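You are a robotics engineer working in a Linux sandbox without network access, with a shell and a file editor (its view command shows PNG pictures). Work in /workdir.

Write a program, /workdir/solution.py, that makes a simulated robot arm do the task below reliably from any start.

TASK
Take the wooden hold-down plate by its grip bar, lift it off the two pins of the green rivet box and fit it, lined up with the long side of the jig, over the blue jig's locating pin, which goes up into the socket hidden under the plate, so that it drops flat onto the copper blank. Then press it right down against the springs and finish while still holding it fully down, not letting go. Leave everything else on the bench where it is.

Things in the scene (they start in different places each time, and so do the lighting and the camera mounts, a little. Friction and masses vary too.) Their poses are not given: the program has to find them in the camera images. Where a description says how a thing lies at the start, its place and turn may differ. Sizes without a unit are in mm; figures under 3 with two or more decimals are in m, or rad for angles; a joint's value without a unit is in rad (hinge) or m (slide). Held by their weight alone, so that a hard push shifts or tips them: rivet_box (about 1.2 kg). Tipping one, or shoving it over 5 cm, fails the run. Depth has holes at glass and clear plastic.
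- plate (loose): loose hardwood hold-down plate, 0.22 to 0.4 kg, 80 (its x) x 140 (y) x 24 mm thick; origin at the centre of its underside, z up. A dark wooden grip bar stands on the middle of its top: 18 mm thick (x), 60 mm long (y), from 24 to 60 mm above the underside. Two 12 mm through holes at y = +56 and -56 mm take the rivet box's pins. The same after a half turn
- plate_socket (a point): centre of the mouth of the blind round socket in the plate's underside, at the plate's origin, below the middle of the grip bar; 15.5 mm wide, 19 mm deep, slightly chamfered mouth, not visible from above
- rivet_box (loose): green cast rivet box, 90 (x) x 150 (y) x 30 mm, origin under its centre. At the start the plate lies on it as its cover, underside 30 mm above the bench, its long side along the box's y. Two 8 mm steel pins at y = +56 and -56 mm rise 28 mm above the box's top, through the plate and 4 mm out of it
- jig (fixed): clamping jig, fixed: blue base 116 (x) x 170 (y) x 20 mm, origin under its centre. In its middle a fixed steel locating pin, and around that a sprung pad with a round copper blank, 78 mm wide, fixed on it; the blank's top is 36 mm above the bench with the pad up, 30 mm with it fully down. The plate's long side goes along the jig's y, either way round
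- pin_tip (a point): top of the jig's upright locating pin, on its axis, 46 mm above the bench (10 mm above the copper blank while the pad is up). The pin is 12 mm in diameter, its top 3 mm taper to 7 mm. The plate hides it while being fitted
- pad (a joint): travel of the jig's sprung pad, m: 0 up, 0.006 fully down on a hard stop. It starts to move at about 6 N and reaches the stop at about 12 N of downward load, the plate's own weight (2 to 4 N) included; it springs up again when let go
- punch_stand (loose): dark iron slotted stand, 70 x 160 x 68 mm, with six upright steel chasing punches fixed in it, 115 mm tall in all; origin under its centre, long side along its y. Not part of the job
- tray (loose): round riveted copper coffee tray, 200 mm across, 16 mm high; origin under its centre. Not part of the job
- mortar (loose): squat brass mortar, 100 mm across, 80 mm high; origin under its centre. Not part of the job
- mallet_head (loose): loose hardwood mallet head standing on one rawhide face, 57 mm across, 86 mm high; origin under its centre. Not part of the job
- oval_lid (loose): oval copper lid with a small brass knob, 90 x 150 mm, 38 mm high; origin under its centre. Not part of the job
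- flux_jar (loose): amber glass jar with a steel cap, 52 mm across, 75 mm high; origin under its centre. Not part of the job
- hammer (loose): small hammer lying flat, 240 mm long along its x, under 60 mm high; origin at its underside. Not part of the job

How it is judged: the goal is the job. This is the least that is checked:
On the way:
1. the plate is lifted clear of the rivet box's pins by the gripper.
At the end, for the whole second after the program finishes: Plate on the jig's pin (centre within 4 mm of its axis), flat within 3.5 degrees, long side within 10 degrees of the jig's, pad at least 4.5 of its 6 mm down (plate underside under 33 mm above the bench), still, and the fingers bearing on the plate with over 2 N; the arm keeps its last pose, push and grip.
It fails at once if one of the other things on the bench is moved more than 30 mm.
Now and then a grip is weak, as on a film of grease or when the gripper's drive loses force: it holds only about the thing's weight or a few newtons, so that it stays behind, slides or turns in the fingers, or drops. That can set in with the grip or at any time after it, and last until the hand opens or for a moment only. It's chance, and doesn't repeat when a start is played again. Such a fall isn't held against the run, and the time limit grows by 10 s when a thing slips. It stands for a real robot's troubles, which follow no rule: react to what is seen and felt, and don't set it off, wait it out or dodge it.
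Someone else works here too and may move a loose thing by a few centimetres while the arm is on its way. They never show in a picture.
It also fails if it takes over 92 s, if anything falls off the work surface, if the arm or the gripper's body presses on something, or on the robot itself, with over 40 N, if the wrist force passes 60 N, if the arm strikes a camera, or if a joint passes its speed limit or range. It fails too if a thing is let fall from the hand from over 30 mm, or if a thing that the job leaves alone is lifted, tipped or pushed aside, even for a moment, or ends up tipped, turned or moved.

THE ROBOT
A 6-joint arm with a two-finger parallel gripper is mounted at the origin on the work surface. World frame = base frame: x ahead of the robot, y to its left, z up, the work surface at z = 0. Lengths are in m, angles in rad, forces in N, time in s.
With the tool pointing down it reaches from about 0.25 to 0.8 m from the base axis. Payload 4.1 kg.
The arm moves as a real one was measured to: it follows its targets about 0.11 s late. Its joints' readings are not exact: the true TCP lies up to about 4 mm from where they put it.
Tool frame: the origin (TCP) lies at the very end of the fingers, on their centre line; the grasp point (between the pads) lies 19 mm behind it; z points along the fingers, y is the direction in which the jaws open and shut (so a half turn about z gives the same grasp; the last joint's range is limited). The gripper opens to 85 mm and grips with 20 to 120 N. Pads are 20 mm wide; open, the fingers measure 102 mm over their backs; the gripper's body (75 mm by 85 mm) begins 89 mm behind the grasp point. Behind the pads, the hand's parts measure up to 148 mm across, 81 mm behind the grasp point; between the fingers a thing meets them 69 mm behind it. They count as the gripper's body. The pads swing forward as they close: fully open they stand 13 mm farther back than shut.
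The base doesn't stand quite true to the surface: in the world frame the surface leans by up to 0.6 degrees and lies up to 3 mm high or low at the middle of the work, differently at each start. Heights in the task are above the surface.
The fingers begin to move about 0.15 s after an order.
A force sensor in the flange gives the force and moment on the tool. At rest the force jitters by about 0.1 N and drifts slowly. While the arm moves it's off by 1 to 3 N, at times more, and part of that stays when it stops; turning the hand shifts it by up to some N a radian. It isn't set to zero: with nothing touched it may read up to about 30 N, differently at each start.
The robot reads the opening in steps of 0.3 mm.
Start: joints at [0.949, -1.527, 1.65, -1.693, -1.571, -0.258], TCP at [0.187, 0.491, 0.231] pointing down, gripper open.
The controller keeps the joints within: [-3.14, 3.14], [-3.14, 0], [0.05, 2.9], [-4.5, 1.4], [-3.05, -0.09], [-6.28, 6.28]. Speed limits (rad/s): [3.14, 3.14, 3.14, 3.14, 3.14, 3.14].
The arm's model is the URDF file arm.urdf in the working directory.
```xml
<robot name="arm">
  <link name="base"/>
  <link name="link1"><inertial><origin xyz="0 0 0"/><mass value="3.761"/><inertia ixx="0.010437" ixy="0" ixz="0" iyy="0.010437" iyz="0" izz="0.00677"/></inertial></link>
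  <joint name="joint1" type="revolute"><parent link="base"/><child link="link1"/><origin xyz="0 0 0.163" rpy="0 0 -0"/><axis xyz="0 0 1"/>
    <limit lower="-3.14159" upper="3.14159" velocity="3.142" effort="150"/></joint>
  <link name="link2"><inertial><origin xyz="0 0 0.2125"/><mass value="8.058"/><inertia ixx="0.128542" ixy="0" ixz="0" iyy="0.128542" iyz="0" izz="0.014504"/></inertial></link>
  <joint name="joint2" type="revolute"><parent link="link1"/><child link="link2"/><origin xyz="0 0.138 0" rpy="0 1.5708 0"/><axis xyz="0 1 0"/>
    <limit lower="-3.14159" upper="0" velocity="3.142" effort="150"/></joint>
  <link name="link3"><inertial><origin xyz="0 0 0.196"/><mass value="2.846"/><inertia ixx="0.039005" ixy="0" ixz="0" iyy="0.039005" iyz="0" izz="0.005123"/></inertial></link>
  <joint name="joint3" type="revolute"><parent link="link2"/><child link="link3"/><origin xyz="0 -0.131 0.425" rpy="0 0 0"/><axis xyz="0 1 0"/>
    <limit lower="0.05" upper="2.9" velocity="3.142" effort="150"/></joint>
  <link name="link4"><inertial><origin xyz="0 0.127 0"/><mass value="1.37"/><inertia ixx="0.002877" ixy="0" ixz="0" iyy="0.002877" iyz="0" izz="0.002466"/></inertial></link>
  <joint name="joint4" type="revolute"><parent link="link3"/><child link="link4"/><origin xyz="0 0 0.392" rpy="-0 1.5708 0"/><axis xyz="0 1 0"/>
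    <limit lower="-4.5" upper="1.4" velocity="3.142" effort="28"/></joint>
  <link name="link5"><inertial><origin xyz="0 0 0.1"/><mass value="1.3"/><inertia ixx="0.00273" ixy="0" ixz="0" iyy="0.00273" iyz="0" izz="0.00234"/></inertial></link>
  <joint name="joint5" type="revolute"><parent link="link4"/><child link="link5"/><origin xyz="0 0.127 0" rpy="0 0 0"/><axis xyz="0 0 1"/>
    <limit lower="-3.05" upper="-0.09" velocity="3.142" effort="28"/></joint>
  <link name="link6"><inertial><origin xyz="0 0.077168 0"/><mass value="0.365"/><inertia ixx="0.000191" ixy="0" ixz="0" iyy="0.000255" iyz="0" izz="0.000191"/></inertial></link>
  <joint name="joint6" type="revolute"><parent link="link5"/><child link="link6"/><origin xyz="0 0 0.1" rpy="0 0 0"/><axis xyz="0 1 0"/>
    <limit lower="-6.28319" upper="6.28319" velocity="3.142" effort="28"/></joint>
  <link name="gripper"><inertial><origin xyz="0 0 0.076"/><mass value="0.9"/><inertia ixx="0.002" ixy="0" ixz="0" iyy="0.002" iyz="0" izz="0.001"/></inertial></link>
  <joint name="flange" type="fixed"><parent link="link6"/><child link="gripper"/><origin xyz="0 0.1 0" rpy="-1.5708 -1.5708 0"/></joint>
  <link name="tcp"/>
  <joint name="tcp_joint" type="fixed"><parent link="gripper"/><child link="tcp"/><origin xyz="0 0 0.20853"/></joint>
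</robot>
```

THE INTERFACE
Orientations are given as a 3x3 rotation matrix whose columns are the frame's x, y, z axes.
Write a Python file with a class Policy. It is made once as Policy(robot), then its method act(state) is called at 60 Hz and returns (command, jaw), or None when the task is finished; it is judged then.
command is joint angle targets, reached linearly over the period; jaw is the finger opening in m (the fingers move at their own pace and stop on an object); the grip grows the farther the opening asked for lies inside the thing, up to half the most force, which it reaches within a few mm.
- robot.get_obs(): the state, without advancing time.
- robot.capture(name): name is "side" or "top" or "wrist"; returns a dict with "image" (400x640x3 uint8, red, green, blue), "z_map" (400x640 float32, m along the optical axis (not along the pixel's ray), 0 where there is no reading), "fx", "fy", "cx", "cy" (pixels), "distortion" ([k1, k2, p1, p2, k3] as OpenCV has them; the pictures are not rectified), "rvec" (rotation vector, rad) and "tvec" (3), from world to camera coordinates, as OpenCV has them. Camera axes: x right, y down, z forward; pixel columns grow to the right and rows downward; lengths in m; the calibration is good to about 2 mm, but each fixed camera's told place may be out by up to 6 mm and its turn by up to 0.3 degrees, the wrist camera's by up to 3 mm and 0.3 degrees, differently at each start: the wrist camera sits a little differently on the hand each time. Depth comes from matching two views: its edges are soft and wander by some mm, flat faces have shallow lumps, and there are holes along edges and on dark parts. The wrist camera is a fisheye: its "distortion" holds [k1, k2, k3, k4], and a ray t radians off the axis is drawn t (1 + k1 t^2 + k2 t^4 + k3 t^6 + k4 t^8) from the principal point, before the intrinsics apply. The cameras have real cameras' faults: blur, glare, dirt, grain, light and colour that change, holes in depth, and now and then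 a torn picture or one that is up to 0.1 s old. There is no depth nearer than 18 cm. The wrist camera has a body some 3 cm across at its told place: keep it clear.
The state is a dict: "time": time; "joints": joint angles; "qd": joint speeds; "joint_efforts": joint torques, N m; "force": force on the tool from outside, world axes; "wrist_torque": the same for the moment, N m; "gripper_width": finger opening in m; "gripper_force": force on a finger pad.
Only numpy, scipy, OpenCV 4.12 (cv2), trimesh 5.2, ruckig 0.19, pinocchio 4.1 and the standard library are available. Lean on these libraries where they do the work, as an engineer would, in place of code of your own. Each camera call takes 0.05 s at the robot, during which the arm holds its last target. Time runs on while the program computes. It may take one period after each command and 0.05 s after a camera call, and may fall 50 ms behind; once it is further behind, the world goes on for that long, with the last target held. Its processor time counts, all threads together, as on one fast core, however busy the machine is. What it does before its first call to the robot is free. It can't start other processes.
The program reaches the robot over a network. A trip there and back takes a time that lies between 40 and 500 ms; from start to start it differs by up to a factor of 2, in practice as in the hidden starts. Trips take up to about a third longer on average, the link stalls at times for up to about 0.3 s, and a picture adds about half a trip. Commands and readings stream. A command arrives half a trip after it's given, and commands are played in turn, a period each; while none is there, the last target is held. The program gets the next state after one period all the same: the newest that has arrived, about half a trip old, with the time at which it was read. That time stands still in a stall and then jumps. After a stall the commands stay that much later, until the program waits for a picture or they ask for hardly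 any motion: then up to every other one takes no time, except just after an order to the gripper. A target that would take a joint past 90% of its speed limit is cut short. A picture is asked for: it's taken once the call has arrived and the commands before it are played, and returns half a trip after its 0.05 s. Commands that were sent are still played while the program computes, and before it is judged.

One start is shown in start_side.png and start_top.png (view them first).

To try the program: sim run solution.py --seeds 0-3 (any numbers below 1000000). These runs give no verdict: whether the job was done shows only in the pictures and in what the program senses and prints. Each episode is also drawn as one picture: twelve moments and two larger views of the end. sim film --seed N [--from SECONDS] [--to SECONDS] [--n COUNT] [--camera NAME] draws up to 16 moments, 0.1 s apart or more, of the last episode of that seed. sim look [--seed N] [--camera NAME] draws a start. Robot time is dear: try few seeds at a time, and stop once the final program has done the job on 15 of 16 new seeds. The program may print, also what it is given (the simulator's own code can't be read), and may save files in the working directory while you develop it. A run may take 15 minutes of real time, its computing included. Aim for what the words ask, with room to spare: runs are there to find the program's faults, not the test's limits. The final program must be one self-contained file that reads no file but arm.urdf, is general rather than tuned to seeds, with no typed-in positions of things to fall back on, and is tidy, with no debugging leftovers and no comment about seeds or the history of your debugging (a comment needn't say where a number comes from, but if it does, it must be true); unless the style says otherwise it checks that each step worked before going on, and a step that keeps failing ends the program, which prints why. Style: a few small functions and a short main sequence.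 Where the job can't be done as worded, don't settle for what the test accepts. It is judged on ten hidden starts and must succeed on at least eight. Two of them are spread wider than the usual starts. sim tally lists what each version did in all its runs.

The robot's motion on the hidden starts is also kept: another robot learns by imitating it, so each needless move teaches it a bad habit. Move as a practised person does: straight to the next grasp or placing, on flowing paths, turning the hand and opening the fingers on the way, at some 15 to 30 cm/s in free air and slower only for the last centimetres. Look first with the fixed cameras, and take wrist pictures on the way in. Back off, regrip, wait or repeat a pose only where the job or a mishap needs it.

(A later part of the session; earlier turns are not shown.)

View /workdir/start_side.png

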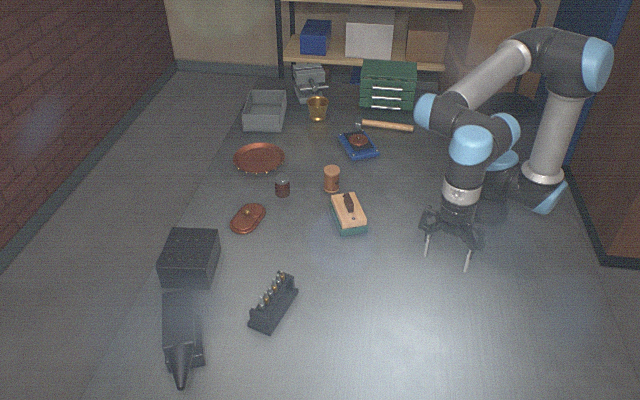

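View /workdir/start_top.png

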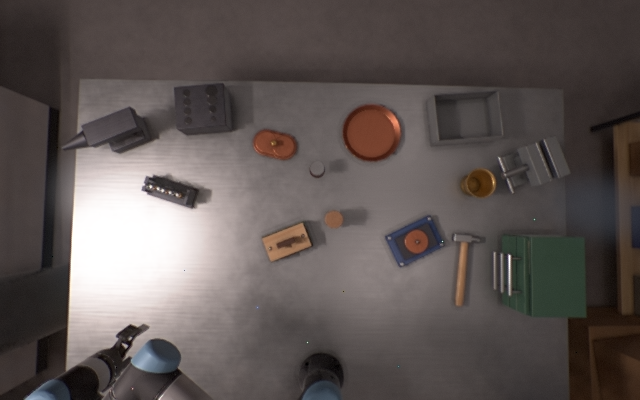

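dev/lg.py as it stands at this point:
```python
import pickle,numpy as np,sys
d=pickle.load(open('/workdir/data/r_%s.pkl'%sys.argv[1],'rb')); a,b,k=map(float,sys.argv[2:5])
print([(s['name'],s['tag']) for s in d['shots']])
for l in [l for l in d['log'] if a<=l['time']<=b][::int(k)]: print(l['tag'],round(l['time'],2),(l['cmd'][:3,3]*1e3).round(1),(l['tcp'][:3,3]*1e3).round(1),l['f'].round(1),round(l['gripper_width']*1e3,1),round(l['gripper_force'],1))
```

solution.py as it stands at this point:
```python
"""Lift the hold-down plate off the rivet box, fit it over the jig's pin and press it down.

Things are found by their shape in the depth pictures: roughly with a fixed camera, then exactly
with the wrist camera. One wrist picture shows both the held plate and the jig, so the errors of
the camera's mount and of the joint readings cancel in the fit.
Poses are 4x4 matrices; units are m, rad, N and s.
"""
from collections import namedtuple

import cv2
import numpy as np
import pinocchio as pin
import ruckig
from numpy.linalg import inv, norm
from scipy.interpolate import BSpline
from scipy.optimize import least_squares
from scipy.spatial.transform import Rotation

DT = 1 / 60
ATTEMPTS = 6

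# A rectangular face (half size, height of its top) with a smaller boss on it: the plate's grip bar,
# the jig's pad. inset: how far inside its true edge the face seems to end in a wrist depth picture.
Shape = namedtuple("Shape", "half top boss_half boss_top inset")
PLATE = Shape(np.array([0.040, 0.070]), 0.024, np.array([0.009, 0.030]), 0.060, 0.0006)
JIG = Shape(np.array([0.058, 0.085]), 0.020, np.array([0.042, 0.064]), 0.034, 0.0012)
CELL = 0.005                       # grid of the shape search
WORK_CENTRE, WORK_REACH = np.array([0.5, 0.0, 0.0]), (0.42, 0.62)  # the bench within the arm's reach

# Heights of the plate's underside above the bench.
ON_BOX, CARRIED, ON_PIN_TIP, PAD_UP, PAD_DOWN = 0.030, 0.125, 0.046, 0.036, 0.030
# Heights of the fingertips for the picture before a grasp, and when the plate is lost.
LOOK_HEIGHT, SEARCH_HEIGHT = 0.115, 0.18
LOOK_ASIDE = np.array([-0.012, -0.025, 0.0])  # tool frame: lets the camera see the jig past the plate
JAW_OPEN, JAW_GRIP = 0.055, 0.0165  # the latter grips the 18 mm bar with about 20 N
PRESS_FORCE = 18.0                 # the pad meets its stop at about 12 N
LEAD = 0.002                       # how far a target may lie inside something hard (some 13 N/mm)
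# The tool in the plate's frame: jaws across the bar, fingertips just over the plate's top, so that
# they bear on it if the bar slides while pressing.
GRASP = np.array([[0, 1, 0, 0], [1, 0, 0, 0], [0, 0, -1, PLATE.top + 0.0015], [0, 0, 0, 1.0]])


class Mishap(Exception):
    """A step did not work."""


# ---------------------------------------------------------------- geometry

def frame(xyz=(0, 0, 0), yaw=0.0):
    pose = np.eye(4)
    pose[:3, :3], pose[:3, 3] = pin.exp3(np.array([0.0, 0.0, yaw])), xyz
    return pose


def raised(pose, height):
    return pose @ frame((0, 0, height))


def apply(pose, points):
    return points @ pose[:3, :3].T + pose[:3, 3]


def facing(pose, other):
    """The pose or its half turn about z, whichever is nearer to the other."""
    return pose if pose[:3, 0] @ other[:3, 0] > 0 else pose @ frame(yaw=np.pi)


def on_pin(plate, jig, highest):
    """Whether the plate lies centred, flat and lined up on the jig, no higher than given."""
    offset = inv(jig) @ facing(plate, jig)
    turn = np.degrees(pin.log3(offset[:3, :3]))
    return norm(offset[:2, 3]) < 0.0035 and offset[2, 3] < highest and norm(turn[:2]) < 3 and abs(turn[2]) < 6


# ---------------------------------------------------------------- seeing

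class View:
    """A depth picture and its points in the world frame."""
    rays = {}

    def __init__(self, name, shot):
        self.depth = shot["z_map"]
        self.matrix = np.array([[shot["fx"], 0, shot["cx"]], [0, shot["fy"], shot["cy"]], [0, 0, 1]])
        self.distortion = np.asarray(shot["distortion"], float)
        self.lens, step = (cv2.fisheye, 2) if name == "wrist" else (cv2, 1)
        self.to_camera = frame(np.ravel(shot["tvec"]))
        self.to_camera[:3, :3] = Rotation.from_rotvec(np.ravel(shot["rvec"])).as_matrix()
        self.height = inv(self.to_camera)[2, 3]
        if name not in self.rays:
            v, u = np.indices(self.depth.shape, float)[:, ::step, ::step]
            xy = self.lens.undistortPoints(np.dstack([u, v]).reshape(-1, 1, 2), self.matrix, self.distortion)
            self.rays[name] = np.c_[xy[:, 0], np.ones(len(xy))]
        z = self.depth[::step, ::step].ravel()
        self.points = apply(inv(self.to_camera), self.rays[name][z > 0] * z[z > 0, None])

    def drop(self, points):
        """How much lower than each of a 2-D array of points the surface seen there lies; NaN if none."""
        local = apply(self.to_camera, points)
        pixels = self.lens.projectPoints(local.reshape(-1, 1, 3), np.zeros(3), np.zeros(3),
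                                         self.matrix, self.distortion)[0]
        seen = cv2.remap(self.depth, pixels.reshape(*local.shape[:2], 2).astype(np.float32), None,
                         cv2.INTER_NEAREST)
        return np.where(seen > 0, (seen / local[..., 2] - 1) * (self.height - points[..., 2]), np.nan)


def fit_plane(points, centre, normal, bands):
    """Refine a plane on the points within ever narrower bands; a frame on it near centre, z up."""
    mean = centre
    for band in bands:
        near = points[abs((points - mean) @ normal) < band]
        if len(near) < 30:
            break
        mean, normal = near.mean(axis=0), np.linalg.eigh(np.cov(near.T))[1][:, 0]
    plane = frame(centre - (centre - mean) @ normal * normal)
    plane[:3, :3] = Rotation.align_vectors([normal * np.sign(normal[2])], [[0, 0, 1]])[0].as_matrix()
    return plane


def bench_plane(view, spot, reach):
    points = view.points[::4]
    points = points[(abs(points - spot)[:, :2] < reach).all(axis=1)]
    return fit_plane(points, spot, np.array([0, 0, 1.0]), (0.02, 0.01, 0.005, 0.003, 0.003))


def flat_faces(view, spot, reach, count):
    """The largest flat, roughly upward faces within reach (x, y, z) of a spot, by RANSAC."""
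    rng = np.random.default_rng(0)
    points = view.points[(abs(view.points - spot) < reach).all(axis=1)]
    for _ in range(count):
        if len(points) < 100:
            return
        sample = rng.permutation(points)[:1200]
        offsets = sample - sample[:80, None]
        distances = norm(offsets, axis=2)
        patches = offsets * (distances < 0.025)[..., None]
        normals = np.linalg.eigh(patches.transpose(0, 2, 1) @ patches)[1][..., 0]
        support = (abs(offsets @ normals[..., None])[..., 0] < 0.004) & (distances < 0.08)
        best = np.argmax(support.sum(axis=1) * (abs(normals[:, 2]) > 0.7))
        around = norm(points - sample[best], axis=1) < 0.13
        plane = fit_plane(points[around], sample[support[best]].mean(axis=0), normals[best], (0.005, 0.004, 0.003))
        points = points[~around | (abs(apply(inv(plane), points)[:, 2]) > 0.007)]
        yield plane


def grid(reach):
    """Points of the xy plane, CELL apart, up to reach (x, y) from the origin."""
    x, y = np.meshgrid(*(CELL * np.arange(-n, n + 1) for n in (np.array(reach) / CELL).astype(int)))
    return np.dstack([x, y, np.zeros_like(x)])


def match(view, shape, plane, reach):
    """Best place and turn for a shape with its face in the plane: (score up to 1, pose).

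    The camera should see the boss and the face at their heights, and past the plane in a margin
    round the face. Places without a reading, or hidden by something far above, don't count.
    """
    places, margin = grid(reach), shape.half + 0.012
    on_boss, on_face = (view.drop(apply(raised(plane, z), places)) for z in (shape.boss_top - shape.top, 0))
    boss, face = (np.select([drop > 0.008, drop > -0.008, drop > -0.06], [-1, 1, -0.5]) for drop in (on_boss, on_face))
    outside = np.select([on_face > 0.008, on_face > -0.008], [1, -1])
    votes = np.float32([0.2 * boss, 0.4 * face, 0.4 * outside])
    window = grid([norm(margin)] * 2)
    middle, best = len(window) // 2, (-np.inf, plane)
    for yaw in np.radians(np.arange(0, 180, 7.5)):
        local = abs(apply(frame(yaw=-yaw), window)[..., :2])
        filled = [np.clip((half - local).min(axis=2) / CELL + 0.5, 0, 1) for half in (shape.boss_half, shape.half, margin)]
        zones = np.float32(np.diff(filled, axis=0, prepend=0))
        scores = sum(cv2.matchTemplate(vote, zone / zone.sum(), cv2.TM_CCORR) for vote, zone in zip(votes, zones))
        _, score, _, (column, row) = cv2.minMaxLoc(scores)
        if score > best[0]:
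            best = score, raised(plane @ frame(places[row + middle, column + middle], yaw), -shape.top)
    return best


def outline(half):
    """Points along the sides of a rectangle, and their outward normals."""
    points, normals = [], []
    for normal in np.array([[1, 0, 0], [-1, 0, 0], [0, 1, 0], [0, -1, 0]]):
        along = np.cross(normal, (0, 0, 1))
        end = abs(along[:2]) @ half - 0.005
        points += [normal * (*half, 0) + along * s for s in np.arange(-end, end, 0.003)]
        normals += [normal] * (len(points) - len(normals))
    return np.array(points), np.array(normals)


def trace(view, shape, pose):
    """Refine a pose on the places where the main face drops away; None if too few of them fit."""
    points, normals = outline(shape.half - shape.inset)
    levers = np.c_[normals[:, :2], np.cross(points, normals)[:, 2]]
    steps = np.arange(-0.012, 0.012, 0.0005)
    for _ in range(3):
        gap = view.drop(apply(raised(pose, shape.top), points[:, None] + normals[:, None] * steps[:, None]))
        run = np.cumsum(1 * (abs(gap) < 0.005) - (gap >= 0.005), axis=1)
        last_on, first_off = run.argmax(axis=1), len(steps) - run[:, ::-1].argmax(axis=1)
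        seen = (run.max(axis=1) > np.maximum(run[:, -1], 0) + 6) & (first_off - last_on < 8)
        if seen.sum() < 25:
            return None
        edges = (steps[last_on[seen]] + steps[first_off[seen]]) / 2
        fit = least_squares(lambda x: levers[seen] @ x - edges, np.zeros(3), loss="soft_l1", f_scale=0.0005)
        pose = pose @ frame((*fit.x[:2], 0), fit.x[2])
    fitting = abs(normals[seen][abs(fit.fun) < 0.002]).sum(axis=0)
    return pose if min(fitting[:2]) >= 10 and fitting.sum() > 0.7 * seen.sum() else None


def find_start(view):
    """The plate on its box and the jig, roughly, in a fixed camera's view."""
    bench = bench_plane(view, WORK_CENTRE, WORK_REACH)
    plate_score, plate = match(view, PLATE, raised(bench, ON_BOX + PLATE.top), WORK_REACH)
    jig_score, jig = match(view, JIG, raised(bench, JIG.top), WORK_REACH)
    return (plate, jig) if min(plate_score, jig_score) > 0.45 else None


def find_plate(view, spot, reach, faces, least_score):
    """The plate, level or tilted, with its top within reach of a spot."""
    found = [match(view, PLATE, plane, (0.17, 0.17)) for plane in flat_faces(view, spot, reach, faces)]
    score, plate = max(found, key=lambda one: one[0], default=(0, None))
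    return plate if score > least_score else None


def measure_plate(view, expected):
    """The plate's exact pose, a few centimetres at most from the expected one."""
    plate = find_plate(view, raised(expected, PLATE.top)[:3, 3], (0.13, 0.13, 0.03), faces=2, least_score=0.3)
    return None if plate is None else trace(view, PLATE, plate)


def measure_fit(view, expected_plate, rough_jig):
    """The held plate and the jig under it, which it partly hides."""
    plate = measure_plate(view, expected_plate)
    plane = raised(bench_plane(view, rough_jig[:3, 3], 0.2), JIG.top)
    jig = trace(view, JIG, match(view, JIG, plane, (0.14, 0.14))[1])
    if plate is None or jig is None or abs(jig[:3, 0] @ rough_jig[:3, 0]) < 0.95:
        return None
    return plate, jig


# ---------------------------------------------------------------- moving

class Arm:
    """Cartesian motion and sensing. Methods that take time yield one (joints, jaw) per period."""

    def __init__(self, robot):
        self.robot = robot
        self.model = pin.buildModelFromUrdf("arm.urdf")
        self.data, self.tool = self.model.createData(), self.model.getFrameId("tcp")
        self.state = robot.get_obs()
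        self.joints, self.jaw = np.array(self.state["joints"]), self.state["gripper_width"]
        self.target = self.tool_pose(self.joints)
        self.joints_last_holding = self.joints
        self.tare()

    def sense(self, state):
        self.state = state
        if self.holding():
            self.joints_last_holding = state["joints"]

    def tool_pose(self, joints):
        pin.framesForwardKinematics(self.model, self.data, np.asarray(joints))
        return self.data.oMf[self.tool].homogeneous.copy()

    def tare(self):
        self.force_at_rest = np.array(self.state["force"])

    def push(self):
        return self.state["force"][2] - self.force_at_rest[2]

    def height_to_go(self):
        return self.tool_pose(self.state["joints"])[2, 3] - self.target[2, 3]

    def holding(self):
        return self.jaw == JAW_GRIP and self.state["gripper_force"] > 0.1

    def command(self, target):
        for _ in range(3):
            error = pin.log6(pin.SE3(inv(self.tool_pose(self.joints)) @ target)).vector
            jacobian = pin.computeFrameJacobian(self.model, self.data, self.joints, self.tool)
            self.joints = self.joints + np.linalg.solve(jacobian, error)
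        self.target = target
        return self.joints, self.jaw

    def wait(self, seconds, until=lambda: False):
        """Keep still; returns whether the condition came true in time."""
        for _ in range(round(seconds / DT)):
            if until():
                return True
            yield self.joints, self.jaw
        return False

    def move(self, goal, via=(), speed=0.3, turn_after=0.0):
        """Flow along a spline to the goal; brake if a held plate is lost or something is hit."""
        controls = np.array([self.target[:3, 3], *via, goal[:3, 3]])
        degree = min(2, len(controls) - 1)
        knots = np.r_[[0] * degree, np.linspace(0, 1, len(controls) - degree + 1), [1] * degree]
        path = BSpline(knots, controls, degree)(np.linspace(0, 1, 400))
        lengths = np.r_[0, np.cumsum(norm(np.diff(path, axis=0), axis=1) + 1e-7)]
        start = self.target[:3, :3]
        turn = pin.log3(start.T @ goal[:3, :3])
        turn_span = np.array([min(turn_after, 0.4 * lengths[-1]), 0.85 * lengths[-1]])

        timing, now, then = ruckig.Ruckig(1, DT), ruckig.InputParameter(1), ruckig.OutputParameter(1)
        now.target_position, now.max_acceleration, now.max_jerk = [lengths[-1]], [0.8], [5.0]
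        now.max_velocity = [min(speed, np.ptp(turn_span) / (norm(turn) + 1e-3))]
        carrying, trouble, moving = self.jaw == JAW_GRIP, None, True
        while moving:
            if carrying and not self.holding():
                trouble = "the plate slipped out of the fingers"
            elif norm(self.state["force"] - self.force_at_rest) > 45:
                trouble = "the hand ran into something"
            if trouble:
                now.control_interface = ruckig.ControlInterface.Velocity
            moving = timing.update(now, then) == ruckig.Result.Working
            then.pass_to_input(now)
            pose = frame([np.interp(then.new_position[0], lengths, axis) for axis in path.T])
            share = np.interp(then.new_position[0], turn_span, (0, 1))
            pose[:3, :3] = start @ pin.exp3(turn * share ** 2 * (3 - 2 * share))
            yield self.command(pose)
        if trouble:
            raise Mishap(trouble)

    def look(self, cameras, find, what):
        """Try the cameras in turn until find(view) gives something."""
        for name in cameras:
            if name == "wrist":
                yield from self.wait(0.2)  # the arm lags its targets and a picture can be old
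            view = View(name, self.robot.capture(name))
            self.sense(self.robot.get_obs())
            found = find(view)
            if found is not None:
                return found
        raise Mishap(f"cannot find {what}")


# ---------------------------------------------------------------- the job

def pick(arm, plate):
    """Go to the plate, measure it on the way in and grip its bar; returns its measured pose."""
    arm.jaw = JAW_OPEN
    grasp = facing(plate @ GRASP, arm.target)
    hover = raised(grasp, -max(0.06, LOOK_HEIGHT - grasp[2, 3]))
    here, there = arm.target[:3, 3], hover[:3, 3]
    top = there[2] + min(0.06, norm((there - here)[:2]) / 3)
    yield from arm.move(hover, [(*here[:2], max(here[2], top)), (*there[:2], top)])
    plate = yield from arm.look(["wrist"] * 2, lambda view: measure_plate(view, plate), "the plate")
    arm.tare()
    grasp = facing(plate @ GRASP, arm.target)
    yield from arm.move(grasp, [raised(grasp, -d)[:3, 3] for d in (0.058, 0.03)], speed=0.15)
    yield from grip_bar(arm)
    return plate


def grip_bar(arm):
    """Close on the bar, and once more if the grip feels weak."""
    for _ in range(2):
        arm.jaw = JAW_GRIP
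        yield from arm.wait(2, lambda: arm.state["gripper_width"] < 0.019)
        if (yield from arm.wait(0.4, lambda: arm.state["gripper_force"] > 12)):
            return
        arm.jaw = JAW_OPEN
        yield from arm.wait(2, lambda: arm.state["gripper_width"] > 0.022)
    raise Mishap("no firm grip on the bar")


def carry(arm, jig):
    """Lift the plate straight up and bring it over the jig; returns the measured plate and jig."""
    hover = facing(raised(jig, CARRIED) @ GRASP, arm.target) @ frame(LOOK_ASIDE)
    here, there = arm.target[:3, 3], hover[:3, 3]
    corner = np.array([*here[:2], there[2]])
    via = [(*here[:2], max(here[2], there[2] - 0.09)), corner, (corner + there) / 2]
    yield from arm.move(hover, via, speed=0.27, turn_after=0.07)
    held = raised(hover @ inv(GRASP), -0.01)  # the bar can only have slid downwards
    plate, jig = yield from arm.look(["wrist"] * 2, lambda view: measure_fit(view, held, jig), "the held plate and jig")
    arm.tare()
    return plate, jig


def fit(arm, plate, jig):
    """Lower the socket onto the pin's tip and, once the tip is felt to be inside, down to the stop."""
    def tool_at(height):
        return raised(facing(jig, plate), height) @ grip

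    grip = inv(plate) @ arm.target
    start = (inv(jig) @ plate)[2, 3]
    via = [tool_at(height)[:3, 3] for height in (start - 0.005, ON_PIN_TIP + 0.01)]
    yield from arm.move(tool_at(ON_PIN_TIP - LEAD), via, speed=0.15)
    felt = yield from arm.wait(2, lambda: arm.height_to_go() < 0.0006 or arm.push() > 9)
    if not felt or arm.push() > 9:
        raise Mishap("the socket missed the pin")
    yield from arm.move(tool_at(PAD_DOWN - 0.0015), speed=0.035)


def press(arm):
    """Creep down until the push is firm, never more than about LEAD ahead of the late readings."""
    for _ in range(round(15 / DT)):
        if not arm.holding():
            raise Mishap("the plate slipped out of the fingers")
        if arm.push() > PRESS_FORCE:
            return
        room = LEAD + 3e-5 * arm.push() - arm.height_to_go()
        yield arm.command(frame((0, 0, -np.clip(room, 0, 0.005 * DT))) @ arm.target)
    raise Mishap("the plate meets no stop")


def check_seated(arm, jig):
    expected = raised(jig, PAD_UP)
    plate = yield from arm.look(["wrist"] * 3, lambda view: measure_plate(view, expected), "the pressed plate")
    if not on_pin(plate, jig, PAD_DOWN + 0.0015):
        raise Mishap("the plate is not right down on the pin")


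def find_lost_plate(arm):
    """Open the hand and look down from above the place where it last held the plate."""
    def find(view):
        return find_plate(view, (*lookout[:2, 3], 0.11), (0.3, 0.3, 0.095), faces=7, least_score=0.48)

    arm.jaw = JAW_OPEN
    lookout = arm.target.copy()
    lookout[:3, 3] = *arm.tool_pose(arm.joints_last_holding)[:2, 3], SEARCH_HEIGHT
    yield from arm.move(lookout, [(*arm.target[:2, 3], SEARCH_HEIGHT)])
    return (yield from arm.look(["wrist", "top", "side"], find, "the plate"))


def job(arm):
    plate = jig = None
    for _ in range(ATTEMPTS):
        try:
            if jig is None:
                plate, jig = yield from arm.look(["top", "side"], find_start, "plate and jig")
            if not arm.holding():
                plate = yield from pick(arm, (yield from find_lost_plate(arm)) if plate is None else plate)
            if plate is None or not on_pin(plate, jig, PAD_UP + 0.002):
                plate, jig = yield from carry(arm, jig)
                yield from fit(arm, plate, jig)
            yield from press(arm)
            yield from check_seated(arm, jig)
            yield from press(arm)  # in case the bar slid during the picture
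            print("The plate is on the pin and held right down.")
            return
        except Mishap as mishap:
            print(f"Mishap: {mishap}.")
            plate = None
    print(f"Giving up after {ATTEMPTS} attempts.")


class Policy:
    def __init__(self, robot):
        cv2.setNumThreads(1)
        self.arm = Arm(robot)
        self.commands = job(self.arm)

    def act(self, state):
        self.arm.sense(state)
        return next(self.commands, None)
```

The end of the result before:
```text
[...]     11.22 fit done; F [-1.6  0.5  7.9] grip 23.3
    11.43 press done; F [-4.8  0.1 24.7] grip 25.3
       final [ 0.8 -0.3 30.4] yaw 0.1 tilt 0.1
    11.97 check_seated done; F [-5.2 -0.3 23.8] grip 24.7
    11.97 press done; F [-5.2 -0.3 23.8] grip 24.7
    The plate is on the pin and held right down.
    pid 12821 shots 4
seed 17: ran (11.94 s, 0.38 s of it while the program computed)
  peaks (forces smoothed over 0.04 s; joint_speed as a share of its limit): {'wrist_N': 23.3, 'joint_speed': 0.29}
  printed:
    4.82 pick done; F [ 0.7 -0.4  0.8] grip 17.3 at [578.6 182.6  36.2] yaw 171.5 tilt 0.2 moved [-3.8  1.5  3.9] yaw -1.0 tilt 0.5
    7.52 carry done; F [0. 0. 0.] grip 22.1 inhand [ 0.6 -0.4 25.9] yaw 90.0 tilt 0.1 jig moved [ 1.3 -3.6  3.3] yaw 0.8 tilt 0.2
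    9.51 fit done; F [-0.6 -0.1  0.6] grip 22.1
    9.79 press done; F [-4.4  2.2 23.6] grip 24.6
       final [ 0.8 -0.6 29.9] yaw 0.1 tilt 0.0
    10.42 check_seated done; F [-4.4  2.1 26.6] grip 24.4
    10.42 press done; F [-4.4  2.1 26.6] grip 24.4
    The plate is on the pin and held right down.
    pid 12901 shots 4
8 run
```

```bash
cd /workdir; cat > dev/inj.py <<'E'

_Q=Policy
class Policy(_Q):
    n=0; over=False; on=False
    def act(s,st):
        if s.on and st['gripper_force']>0.1: st=dict(st,gripper_force=22.)
        r=super().act(st)
        if r is None: return r
        if TAG[0]==STAGE or s.n: s.n+=1
        if s.n and r[1]!=JAW_GRIP: s.over=True
        s.on=not s.over and T0<s.n/60<T1
        return (r[0],WEAK) if s.on else r
if OFFSET:
    _mf=measure_fit; _fs=find_start; _c=[0]
    def measure_fit(*a):
        r=_mf(*a); _c[0]+=1
        return (r[0],r[1]@frame((OFFSET,0,0))) if r and _c[0]==1 else r
    def find_start(v):
        p,j=_fs(v); return p@frame((.035,.03,0),.25),j
E
cat > dev/inj.sh <<'E'
# name seed stage t0 t1 weak offset
cd /workdir; (cat solution.py dev/tail.py; echo "STAGE,T0,T1,WEAK,OFFSET='$3',$4,$5,$6,$7"; cat dev/inj.py) > dev/inj_$1.py; echo "== $*" > dev/out_$1.txt; sim run dev/inj_$1.py --seeds $2 >> dev/out_$1.txt 2>&1
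E
bash dev/inj.sh a 20 carry 0 99 .0180 0; bash dev/inj.sh b 21 carry 1.0 1.5 .019 0; bash dev/inj.sh c 22 fit 0.1 99 .0180 0; bash dev/inj.sh d 23 none 0 0 .018 .008; cat dev/out_[a-d].txt
```

```text
== a 20 carry 0 99 .0180 0
seed 20: ran (19.38 s, 0.68 s of it while the program computed)
  peaks (forces smoothed over 0.04 s; joint_speed as a share of its limit): {'wrist_N': 30.94, 'joint_speed': 0.3}
  printed:
    6.25 pick done; F [-0.1 -0.3 -1.1] grip 17.4 at [ 618.2 -310.1   36.9] yaw 2.6 tilt 0.8 moved [-1.6  4.5 -4.2] yaw 2.6 tilt 0.3
    Mishap: the plate slipped out of the fingers.
    9.07 find_lost_plate done; F [-0.7 -0.5 -0.4] grip 0.0[ 617.9 -309.4   36.9] yaw 0.0 tilt 0.7
    12.11 pick done; F [-0.6 -0.3 -1.7] grip 17.4 at [ 618.  -309.7   36.9] yaw 2.8 tilt 0.8 moved [ 0.  -0.3  0. ] yaw 2.8 tilt 0.1
    15.05 carry done; F [0. 0. 0.] grip 22.4 inhand [ 0.4 -0.  25.7] yaw 90.3 tilt 0.1 jig moved [-2.8  6.5 -4.3] yaw 4.2 tilt 0.2
    17.04 fit done; F [-0.3  0.2  1. ] grip 22.4
    17.29 press done; F [-7.2  0.6 27.9] grip 25.5
       final [ 0.9 -0.7 30.1] yaw 0.3 tilt 0.1
    17.90 check_seated done; F [-8.7  0.6 32.7] grip 25.8
    17.90 press done; F [-8.7  0.6 32.7] grip 25.8
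    The plate is on the pin and held right down.
    pid 19058 shots 6
seed 20 drawn, picture: /workdir/pics/film_22_20.png
1 run
== b 21 carry 1.0 1.5 .019 0
seed 21: stopped at 10.84 s: the force at the wrist passed 60 N (10.84 s, 0.46 s of it while the program computed)
  peaks (forces smoothed over 0.04 s; joint_speed as a share of its limit): {'wrist_N': 67.01, 'joint_speed': 0.54}
  printed:
    5.19 pick done; F [-0.2  0.1  1.3] grip 21.0 at [576.5 105.8  33.1] yaw 152.6 tilt 0.8 moved [ 2.9 12.3 -0.6] yaw 2.6 tilt 0.7
    Mishap: the plate slipped out of the fingers.
    8.28 find_lost_plate done; F [ 0.  -0.5 -0.5] grip 0.0[562.2 -55.   15.1] yaw 150.0 tilt 14.8
seed 21 drawn, picture: /workdir/pics/film_23_21.png
1 run
== c 22 fit 0.1 99 .0180 0
seed 22: ran (22.35 s, 0.92 s of it while the program computed)
  peaks (forces smoothed over 0.04 s; joint_speed as a share of its limit): {'wrist_N': 21.73, 'joint_speed': 0.39}
  printed:
    6.22 pick done; F [ 0.3 -1.4  0.2] grip 18.7 at [ 506.2 -216.5   29.5] yaw 11.4 tilt 0.5 moved [ 0.7 -1.8 -6.8] yaw -3.6 tilt 0.4
    9.46 carry done; F [0. 0. 0.] grip 23.6 inhand [ 0.3  0.3 25.7] yaw 89.9 tilt 0.0 jig moved [ 0.6  0.8 -7. ] yaw 1.4 tilt 0.3
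    Mishap: the plate slipped out of the fingers.
    12.24 find_lost_plate done; F [-0.2  0.4  1.9] grip 0.0[454.8 229.9  -1.3] yaw 22.5 tilt 2.4
    15.88 pick done; F [-5.3 -1.6 20. ] grip 27.8 at [457.  229.9  -2.1] yaw 24.3 tilt 2.4 moved [ 2.1 -0.8 -0.7] yaw 1.8 tilt 0.1
    17.78 carry done; F [0. 0. 0.] grip 22.9 inhand [ 0.7  1.  25.8] yaw 90.0 tilt 0.7 jig moved [0.3 0.1 0.1] yaw 0.2 tilt 0.0
    19.82 fit done; F [0.2 0.1 0.3] grip 22.9
    20.14 press done; F [-3.7 -0.7 19.6] grip 25.5
       final [ 0.7 -0.2 30.2] yaw 0.3 tilt 0.1
    20.83 check_seated done; F [-6.2 -1.9 23.3] grip 26.1
    20.83 press done; F [-6.2 -1.9 23.3] grip 26.1
    The plate is on the pin and held right down.
    pid 20932 shots 7
seed 22 drawn, picture: /workdir/pics/film_24_22.png
1 run
== d 23 none 0 0 .018 .008
seed 23: ran (14.51 s, 0.48 s of it while the program computed)
  peaks (forces smoothed over 0.04 s; joint_speed as a share of its limit): {'wrist_N': 30.19, 'joint_speed': 0.25}
  printed:
    4.83 pick done; F [ 0.9 -0.3  0.7] grip 17.5 at [504.9 132.1  34.8] yaw 154.1 tilt 0.8 moved [-36.1 -20.9   2.1] yaw -10.3 tilt 0.5
    7.58 carry done; F [0. 0. 0.] grip 22.3 inhand [ 0.6  0.4 25.2] yaw -90.0 tilt 0.1 jig moved [11.2 -2.1  2. ] yaw 3.7 tilt 0.5
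    Mishap: the socket missed the pin.
    10.26 carry done; F [0. 0. 0.] grip 22.3 inhand [ 0.8  0.4 25.2] yaw -89.9 tilt 0.1 jig moved [-8.   0.1 -0.1] yaw 0.2 tilt 0.0
    12.26 fit done; F [-2.2  1.3  7.4] grip 23.0
    12.47 press done; F [-6.6  4.2 28.2] grip 25.0
       final [-0.8  0.3 30.3] yaw 0.1 tilt 0.1
    13.03 check_seated done; F [-7.4  4.9 31.9] grip 25.2
    13.03 press done; F [-7.4  4.9 31.9] grip 25.2
    The plate is on the pin and held right down.
    pid 21970 shots 5
seed 23 drawn, picture: /workdir/pics/film_25_23.png
1 run
```

```bash
cd /workdir; sim film --seed 21 --from 6 --to 10.84 --n 12 --camera wrist; sim film --seed 22 --from 9.5 --to 17 --n 12 --camera side; python3 dev/lg.py 20932 14.9 16.6 4
```

View /workdir/pics/film_23_21.png

```text
picture: /workdir/pics/part_0_21.png
picture: /workdir/pics/part_1_22.png
[('top', ''), ('wrist', 'pick'), ('wrist', 'carry'), ('wrist', 'find_lost_plate'), ('wrist', 'pick'), ('wrist', 'carry'), ('wrist', 'check_seated')]
pick 14.9 [458.4 230.7  34.6] [459.8 232.1  94.7] [-0.3 -0.4 -0.2] 54.9 0.0
pick 14.97 [458.1 230.5  27.8] [459.8 231.8  85.1] [-0.1  0.4  0.2] 54.9 0.0
pick 15.03 [458.  230.5  24.4] [459.8 231.6  75.2] [ 0.5  0.6 -0.3] 54.9 0.0
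pick 15.1 [458.  230.5  23.4] [459.6 231.4  65.2] [ 0.2  0.2 -0.3] 54.9 0.0
pick 15.17 [457.9 230.5  23.4] [459.2 231.1  55.2] [ 1.1  0.8 -0.9] 54.9 0.0
pick 15.23 [457.9 230.5  23.4] [458.8 230.9  45.4] [ 0.5 -0.4 -0.8] 54.9 0.0
pick 15.3 [457.9 230.5  23.4] [458.4 230.7  36.5] [ 0.3  0.4 -1. ] 54.9 0.0
pick 15.37 [457.9 230.5  23.4] [458.  230.5  29.7] [ 0.4  0.6 -0.9] 54.9 0.0
pick 15.43 [457.9 230.5  23.4] [457.8 230.4  25.7] [-0.4 -1.  -0.4] 54.9 0.0
pick 15.5 [457.9 230.5  23.4] [457.8 230.4  24. ] [ 0.1 -0.1 -0.6] 54.9 0.0
pick 15.57 [457.9 230.5  23.4] [457.9 230.4  23.5] [-0.1 -0.2 -0.2] 54.9 0.0
pick 15.63 [457.9 230.5  23.4] [457.9 230.4  23.4] [ 0.1 -0.2 -0.1] 52.5 0.0
pick 15.7 [457.9 230.5  23.4] [457.9 230.4  23.4] [-0.1 -0.2 -0.3] 43.0 0.0
pick 15.77 [457.9 230.5  23.4] [458.  230.5  23.4] [0.7 0.3 0.9] 32.7 1.2
pick 15.83 [457.9 230.5  23.4] [458.4 230.5  23.8] [-3.6 -1.1 16.9] 22.8 8.9
carry 15.9 [457.9 230.5  23.4] [458.6 230.6  24.2] [-4.4 -1.6 16.9] 17.1 26.8
carry 15.97 [457.9 230.5  24.2] [458.6 230.6  24.3] [-3.7 -1.7 13.6] 17.1 26.3
carry 16.03 [457.9 230.5  27.2] [458.6 230.6  24.3] [-3.4 -1.5 13.4] 17.1 26.3
carry 16.1 [457.9 230.5  33.6] [458.6 230.6  24.3] [-3.5 -1.5 13.4] 17.1 26.3
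carry 16.17 [457.9 230.5  43.6] [458.6 230.6  24.3] [-3.5 -1.3 13.5] 17.1 26.3
carry 16.23 [457.9 230.5  57.1] [458.6 230.6  24.3] [-3.4 -1.7 13.4] 17.1 26.3
carry 16.3 [457.9 230.5  73.4] [458.6 230.6  24.4] [-0.6 -0.9  8.3] 17.1 25.2
carry 16.37 [457.9 230.5  91.2] [458.3 230.5  24.9] [ 0.6 -0.3 -2.4] 17.1 22.8
carry 16.43 [458.  230.5 109.2] [457.6 230.4  27.3] [-0.5 -0.2 -4.6] 17.1 22.9
carry 16.5 [459.6 231.2 127.1] [457.5 230.4  33.1] [-0.1 -0.5 -4. ] 17.1 22.9
carry 16.57 [465.6 233.8 143.6] [457.6 230.3  42.5] [ 0.2  0.8 -3.9] 17.1 22.9
```

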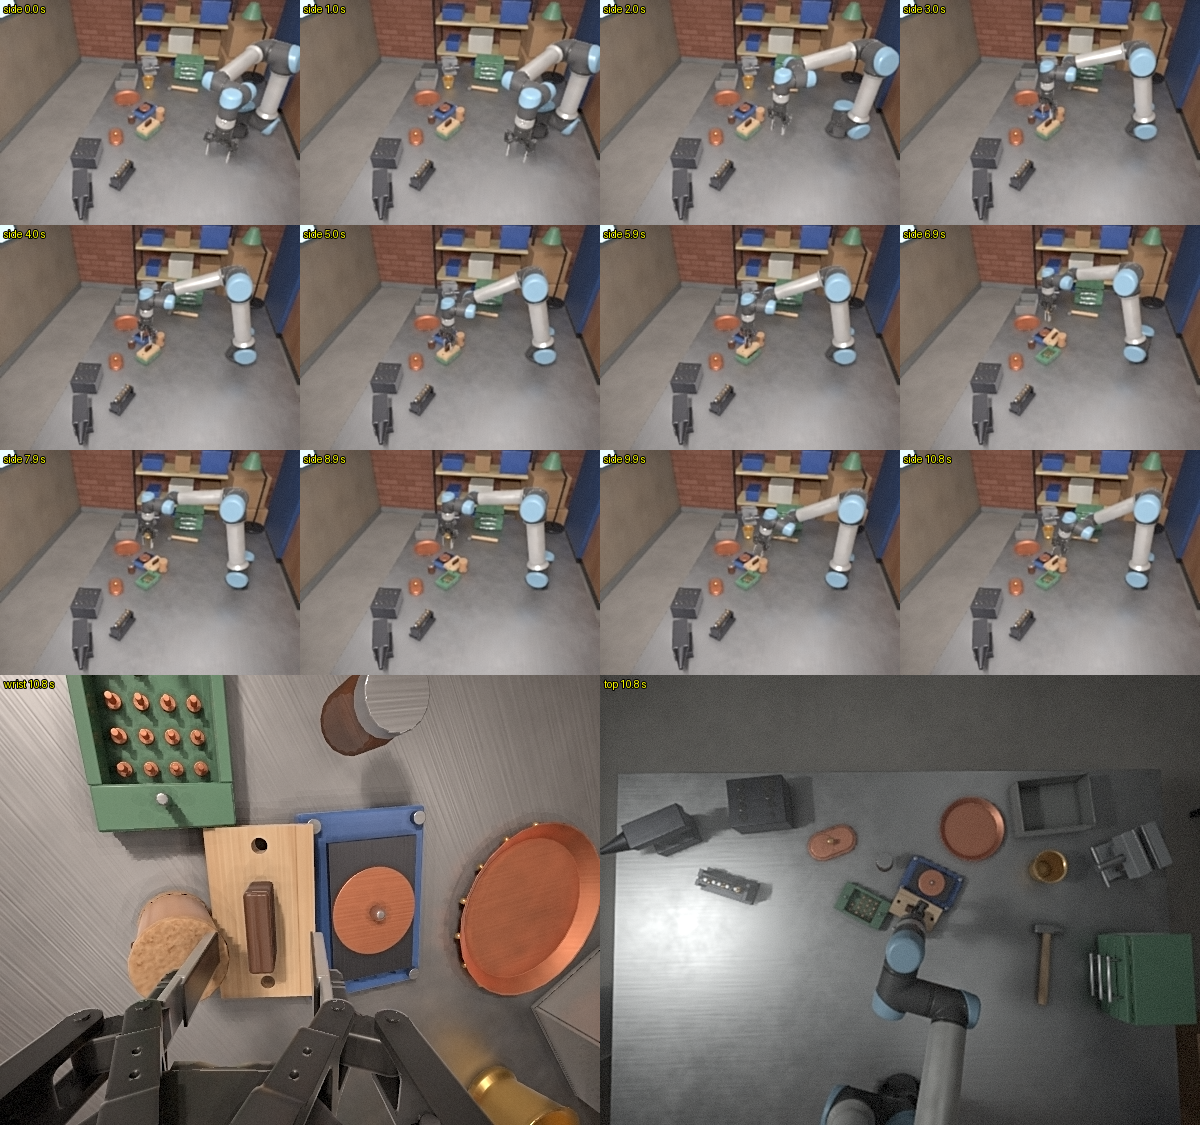

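```bash
cd /workdir; python3 - <<'E'
import pickle,glob
from solution import *
m=pin.buildModelFromUrdf('arm.urdf'); D=m.createData()
for f in sorted(glob.glob('data/g*.pkl'))[:3]:
    d=pickle.load(open(f,'rb')); pin.framesForwardKinematics(m,D,d['st']['joints']); T=D.oMf[m.getFrameId('tcp')].homogeneous
    L=apply(inv(T),View('side',d['side']).points); L=L[(abs(L[:,0])<.06)&(abs(L[:,1])<.1)]
    print([(h,round(np.ptp(np.percentile(L[k,1],[2,98]))*500)) for h in range(10,150,10) if (k:=abs(-L[:,2]*1e3-h)<5).sum()>5])
E
```

```text
[(10, 49), (20, 49), (30, 49), (40, 48), (50, 50), (60, 53), (70, 55), (80, 58), (90, 68), (100, 70), (110, 70), (120, 70), (130, 69), (140, 66)]
[(10, 49), (20, 49), (30, 50), (40, 51), (50, 54), (60, 63), (70, 63), (80, 67), (90, 70), (100, 71), (110, 69), (120, 68), (130, 67), (140, 66)]
[(10, 48), (20, 48), (30, 50), (40, 56), (50, 54), (60, 55), (70, 59), (80, 60), (90, 69), (100, 71), (110, 70), (120, 69), (130, 68), (140, 66)]
```

```bash
cd /workdir; python3 - <<'E'
s=open('solution.py').read()
s=s.replace("JAW_OPEN, JAW_GRIP = 0.055, 0.0165","JAW_OPEN, JAW_GRIP = 0.042, 0.0165")
s=s.replace('''

class Mishap''','''# Room for the hand at JAW_OPEN: distances behind the fingertips, and its half sizes there in x and y.
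HAND_BACK, HAND_X, HAND_Y = (0, 0.045, 0.10), (0.014, 0.018, 0.045), (0.033, 0.033, 0.074)


class Mishap''')
s=s.replace('''def measure_fit(''','''def plan_grasp(view, expected, tool):
    """The measured plate and a grasp on it, leaning away from any neighbour that is in the hand's way."""
    plate = measure_plate(view, expected)
    if plate is None:
        return None
    footprint = abs(apply(inv(raised(plate, PLATE.top)), view.points) @ np.eye(3)[:, :2] - 0)
    return plate


def measure_fit(''')
a=s.index("def plan_grasp"); b=s.index("def measure_fit")
s=s[:a]+'''def clear_grasp(view, plate, tool):
    """A grasp on the bar: square to the plate, or leaning if a neighbour is in the hand's way."""
    corners = apply(plate, np.c_[(PLATE.half + 0.003) * [(1, 1), (1, -1), (-1, -1), (-1, 1)], [PLATE.top] * 4])
    others = view.points[Delaunay(corners[:, :2]).find_simplex(view.points[:, :2]) < 0]
    others = others[others[:, 2] < tool[2, 3] - 0.015]  # without the fingers themselves
    choices = []
    for lean in np.radians([0, 10, -10, 20, -20]):
        grasp = raised(plate, 0.03 * abs(lean)) @ GRASP
        grasp[:3, :3] = grasp[:3, :3] @ pin.exp3(np.array([lean, 0, 0]))
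        grasp = grasp @ frame((0, 0.012 * lean, 0))  # keeps the pads astride the bar
        x, y, z = apply(inv(grasp), others).T
        hits = (z < 0) & (abs(x) < np.interp(-z, HAND_BACK, HAND_X)) & (abs(y) < np.interp(-z, HAND_BACK, HAND_Y))
        choices.append((max(hits.sum(), 5), facing(grasp, tool)))
    return min(choices, key=lambda choice: choice[0])[1]


'''+s[b:]
s=s.replace("from scipy.spatial.transform","from scipy.spatial import Delaunay\nfrom scipy.spatial.transform")
a=s.index("def pick"); b=s.index("def grip_bar")
s=s[:a]+'''def pick(arm, plate):
    """Go to the plate, measure it on the way in and grip its bar; returns its measured pose."""
    def backed_off(grasp):
        return raised(grasp, -max(0.06, LOOK_HEIGHT - grasp[2, 3]))

    def measure(view):
        exact = measure_plate(view, plate)
        return None if exact is None else (exact, clear_grasp(view, exact, arm.target))

    arm.jaw = JAW_OPEN
    hover = backed_off(facing(plate @ GRASP, arm.target))
    here, there = arm.target[:3, 3], hover[:3, 3]
    top = there[2] + min(0.06, norm((there - here)[:2]) / 3)
    yield from arm.move(hover, [(*here[:2], max(here[2], top)), (*there[:2], top)])
    plate, grasp = yield from arm.look(["wrist"] * 2, measure, "the plate")
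    arm.tare()
    via = [pose[:3, 3] for pose in (raised(backed_off(grasp), 0.002), raised(grasp, -0.045))]
    yield from arm.move(grasp, via, speed=0.15)
    yield from grip_bar(arm)
    return plate


'''+s[b:]
s=s.replace('''    def move(self, goal, via=(), speed=0.3, turn_after=0.0):
        """Flow along a spline to the goal; brake if a held plate is lost or something is hit."""''','''    def move(self, goal, via=(), speed=0.3, turning=(0.0, 0.85)):
        """Flow along a spline to the goal, turning over the given share of the way.

        Brakes if a held plate is lost or something is hit.
        """''')
s=s.replace("turn_span = np.array([min(turn_after, 0.4 * lengths[-1]), 0.85 * lengths[-1]])","turn_span = np.array(turning) * lengths[-1]")
s=s.replace("speed=0.27, turn_after=0.07)","speed=0.27, turning=(0.25, 0.95))")
s=s.replace("arm.move(grasp, via, speed=0.15)","arm.move(grasp, via, speed=0.15, turning=(0, 0.5))")
s=s.replace("via, speed=0.15)\n    felt","via, speed=0.15, turning=(0, 0.7))\n    felt")
s=s.replace("0.012 * lean","-0.012 * lean")
open('solution.py','w').write(s)
E
python3 - <<'E'
import sys; sys.path.insert(0,'/workdir')
from solution import *
import pickle,time
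lean=.35; g=raised(np.eye(4),.03*lean)@GRASP; g[:3,:3]=g[:3,:3]@pin.exp3(np.array([lean,0,0])); g=g@frame((0,-.012*lean,0))
print(g[:3,3], apply(g,np.array([[0,0,-.012],[0,.029,0],[0,-.029,0]])))
S=pickle.load(open('/workdir/data/r_20932.pkl','rb'))['shots']
for i in(1,4):
    s=S[i]; v=View('wrist',s); p=measure_plate(v,raised(s['cmd']@inv(GRASP),-.06 if i==1 else -.09)); t=time.process_time(); g=clear_grasp(v,p,s['cmd']); print(time.process_time()-t,(inv(p)@g).round(3))
E
```

```text
[-0.00394537  0.          0.03744017] [[ 0.00016941  0.          0.04871264]
 [ 0.02329644  0.          0.02749613]
 [-0.03118717  0.          0.04738421]]
0.024213461999999852 [[-0.     1.     0.    -0.   ]
 [ 1.    -0.     0.     0.   ]
 [-0.     0.    -1.     0.026]
 [ 0.     0.     0.     1.   ]]
0.022109683999999907 [[ 0.     1.     0.     0.   ]
 [ 1.     0.     0.     0.   ]
 [ 0.    -0.    -1.     0.025]
 [ 0.     0.     0.     1.   ]]
```

```bash
cd /workdir; bash dev/inj.sh b 21 carry 1.0 1.5 .019 0; bash dev/inj.sh e 24 carry 0.55 1.0 .019 0; bash dev/inj.sh f 25 fit 1.45 99 .01795 0; bash dev/inj.sh g 26 fit 0.3 0.42 .0181 0; cat dev/out_[befg].txt
```

```text
== b 21 carry 1.0 1.5 .019 0
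seed 21: ran (21.85 s, 1.18 s of it while the program computed)
  peaks (forces smoothed over 0.04 s; joint_speed as a share of its limit): {'wrist_N': 26.16, 'joint_speed': 0.55}
  printed:
    5.05 pick done; F [0.1 1.9 1.8] grip 14.7 at [576.7 105.8  33.1] yaw 152.6 tilt 0.8 moved [ 2.7 12.2 -0.6] yaw 2.6 tilt 0.6
    Mishap: the plate slipped out of the fingers.
    Mishap: cannot find the plate.
    10.38 find_lost_plate done; F [-0.2 -0.4 -0.7] grip 0.0[566.9 -53.1  15.9] yaw 157.7 tilt 14.7
    15.18 pick done; F [-7.7  1.1 14.1] grip 54.9 at [562.4 -51.3  13.9] yaw 153.0 tilt 15.0 moved [ 5.2 -0.  -0.6] yaw -4.6 tilt 0.3
    17.03 carry done; F [0. 0. 0.] grip 20.0 inhand [ 1.4  2.4 40.1] yaw -90.3 tilt 2.3 jig moved [3.9 2.3 0.3] yaw -3.4 tilt 0.8
    18.96 fit done; F [ 0.2 -0.2  0.2] grip 20.0
    19.65 press done; F [-4.2  1.2 18.1] grip 20.7
       final [-0.6 -0.  29.8] yaw -0.1 tilt 0.4
    20.32 check_seated done; F [-6.6  1.9 27.8] grip 21.3
    20.32 press done; F [-6.6  1.9 27.8] grip 21.3
    The plate is on the pin and held right down.
    pid 23832 shots 9
seed 21 drawn, picture: /workdir/pics/film_26_21.png
1 run
== e 24 carry 0.55 1.0 .019 0
seed 24: ran (19.8 s, 0.65 s of it while the program computed)
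  peaks (forces smoothed over 0.04 s; joint_speed as a share of its limit): {'wrist_N': 24.73, 'joint_speed': 0.39}
  printed:
    5.65 pick done; F [-0.3  0.9  1.9] grip 19.8 at [ 470.9 -237.2   28.8] yaw 1.4 tilt 0.3 moved [ 1.1 -6.9  3.3] yaw 1.3 tilt 0.4
    Mishap: the plate slipped out of the fingers.
    8.84 find_lost_plate done; F [ 0.   0.5 -0.4] grip 0.0[ 356.2 -172.7   -0.6] yaw 172.5 tilt 0.5
    12.31 pick done; F [-0.8  0.7 11.2] grip 20.0 at [ 354.4 -172.4   -2. ] yaw 174.3 tilt 0.8 moved [ 1.8 -0.1 -1.5] yaw 1.8 tilt 0.7
    15.40 carry done; F [0. 0. 0.] grip 23.0 inhand [ 0.3 -2.9 26.1] yaw -89.9 tilt 0.6 jig moved [-4.4  5.7  2.1] yaw 2.3 tilt 0.3
    17.43 fit done; F [-0.7 -0.2 -0.3] grip 22.9
    17.71 press done; F [-3.7 -1.6 21.8] grip 24.7
       final [-0.6 -0.5 29.7] yaw 0.1 tilt 0.2
    18.32 check_seated done; F [-5.8 -1.7 27. ] grip 25.1
    18.32 press done; F [-5.8 -1.7 27. ] grip 25.1
    The plate is on the pin and held right down.
    pid 24867 shots 6
seed 24 drawn, picture: /workdir/pics/film_27_24.png
1 run
== f 25 fit 1.45 99 .01795 0
seed 25: ran (12.33 s, 0.37 s of it while the program computed)
  peaks (forces smoothed over 0.04 s; joint_speed as a share of its limit): {'wrist_N': 41.9, 'joint_speed': 0.44}
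  printed:
    4.47 pick done; F [ 0.1 -0.   4.5] grip 19.6 at [397.1 160.6  32.6] yaw 171.6 tilt 0.8 moved [ 3.3 -0.   7.5] yaw -0.9 tilt 0.3
    7.28 carry done; F [0. 0. 0.] grip 22.7 inhand [ 0.9 -1.8 26. ] yaw 90.1 tilt 0.0 jig moved [-1.4  2.6  6.9] yaw -1.9 tilt 0.4
    9.22 fit done; F [ 0.1 -0.4  0.2] grip 22.0
    10.19 press done; F [-3.3  2.  18.6] grip 22.0
       final [ 0.6 -1.1 29.8] yaw 0.1 tilt 0.0
    10.82 check_seated done; F [-8.1  6.9 43.9] grip 20.7
    10.82 press done; F [-8.1  6.9 43.9] grip 20.7
    The plate is on the pin and held right down.
    pid 25851 shots 4
seed 25 drawn, picture: /workdir/pics/film_28_25.png
1 run
== g 26 fit 0.3 0.42 .0181 0
seed 26: stopped at 9.28 s: the force at the wrist passed 60 N (9.28 s, 0.36 s of it while the program computed)
  peaks (forces smoothed over 0.04 s; joint_speed as a share of its limit): {'wrist_N': 63.87, 'joint_speed': 0.38}
  printed:
    5.30 pick done; F [ 2.2 -0.2  0. ] grip 19.1 at [558.6 111.7  29.8] yaw 15.2 tilt 0.8 moved [ 2.6 -4.2  5.4] yaw 0.2 tilt 0.6
    8.02 carry done; F [0. 0. 0.] grip 22.7 inhand [ 0.6 -0.7 25.8] yaw -89.7 tilt 0.0 jig moved [-3.9  1.7  6.2] yaw 0.2 tilt 0.4
    Mishap: the plate slipped out of the fingers.
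seed 26 drawn, picture: /workdir/pics/film_29_26.png
1 run
```

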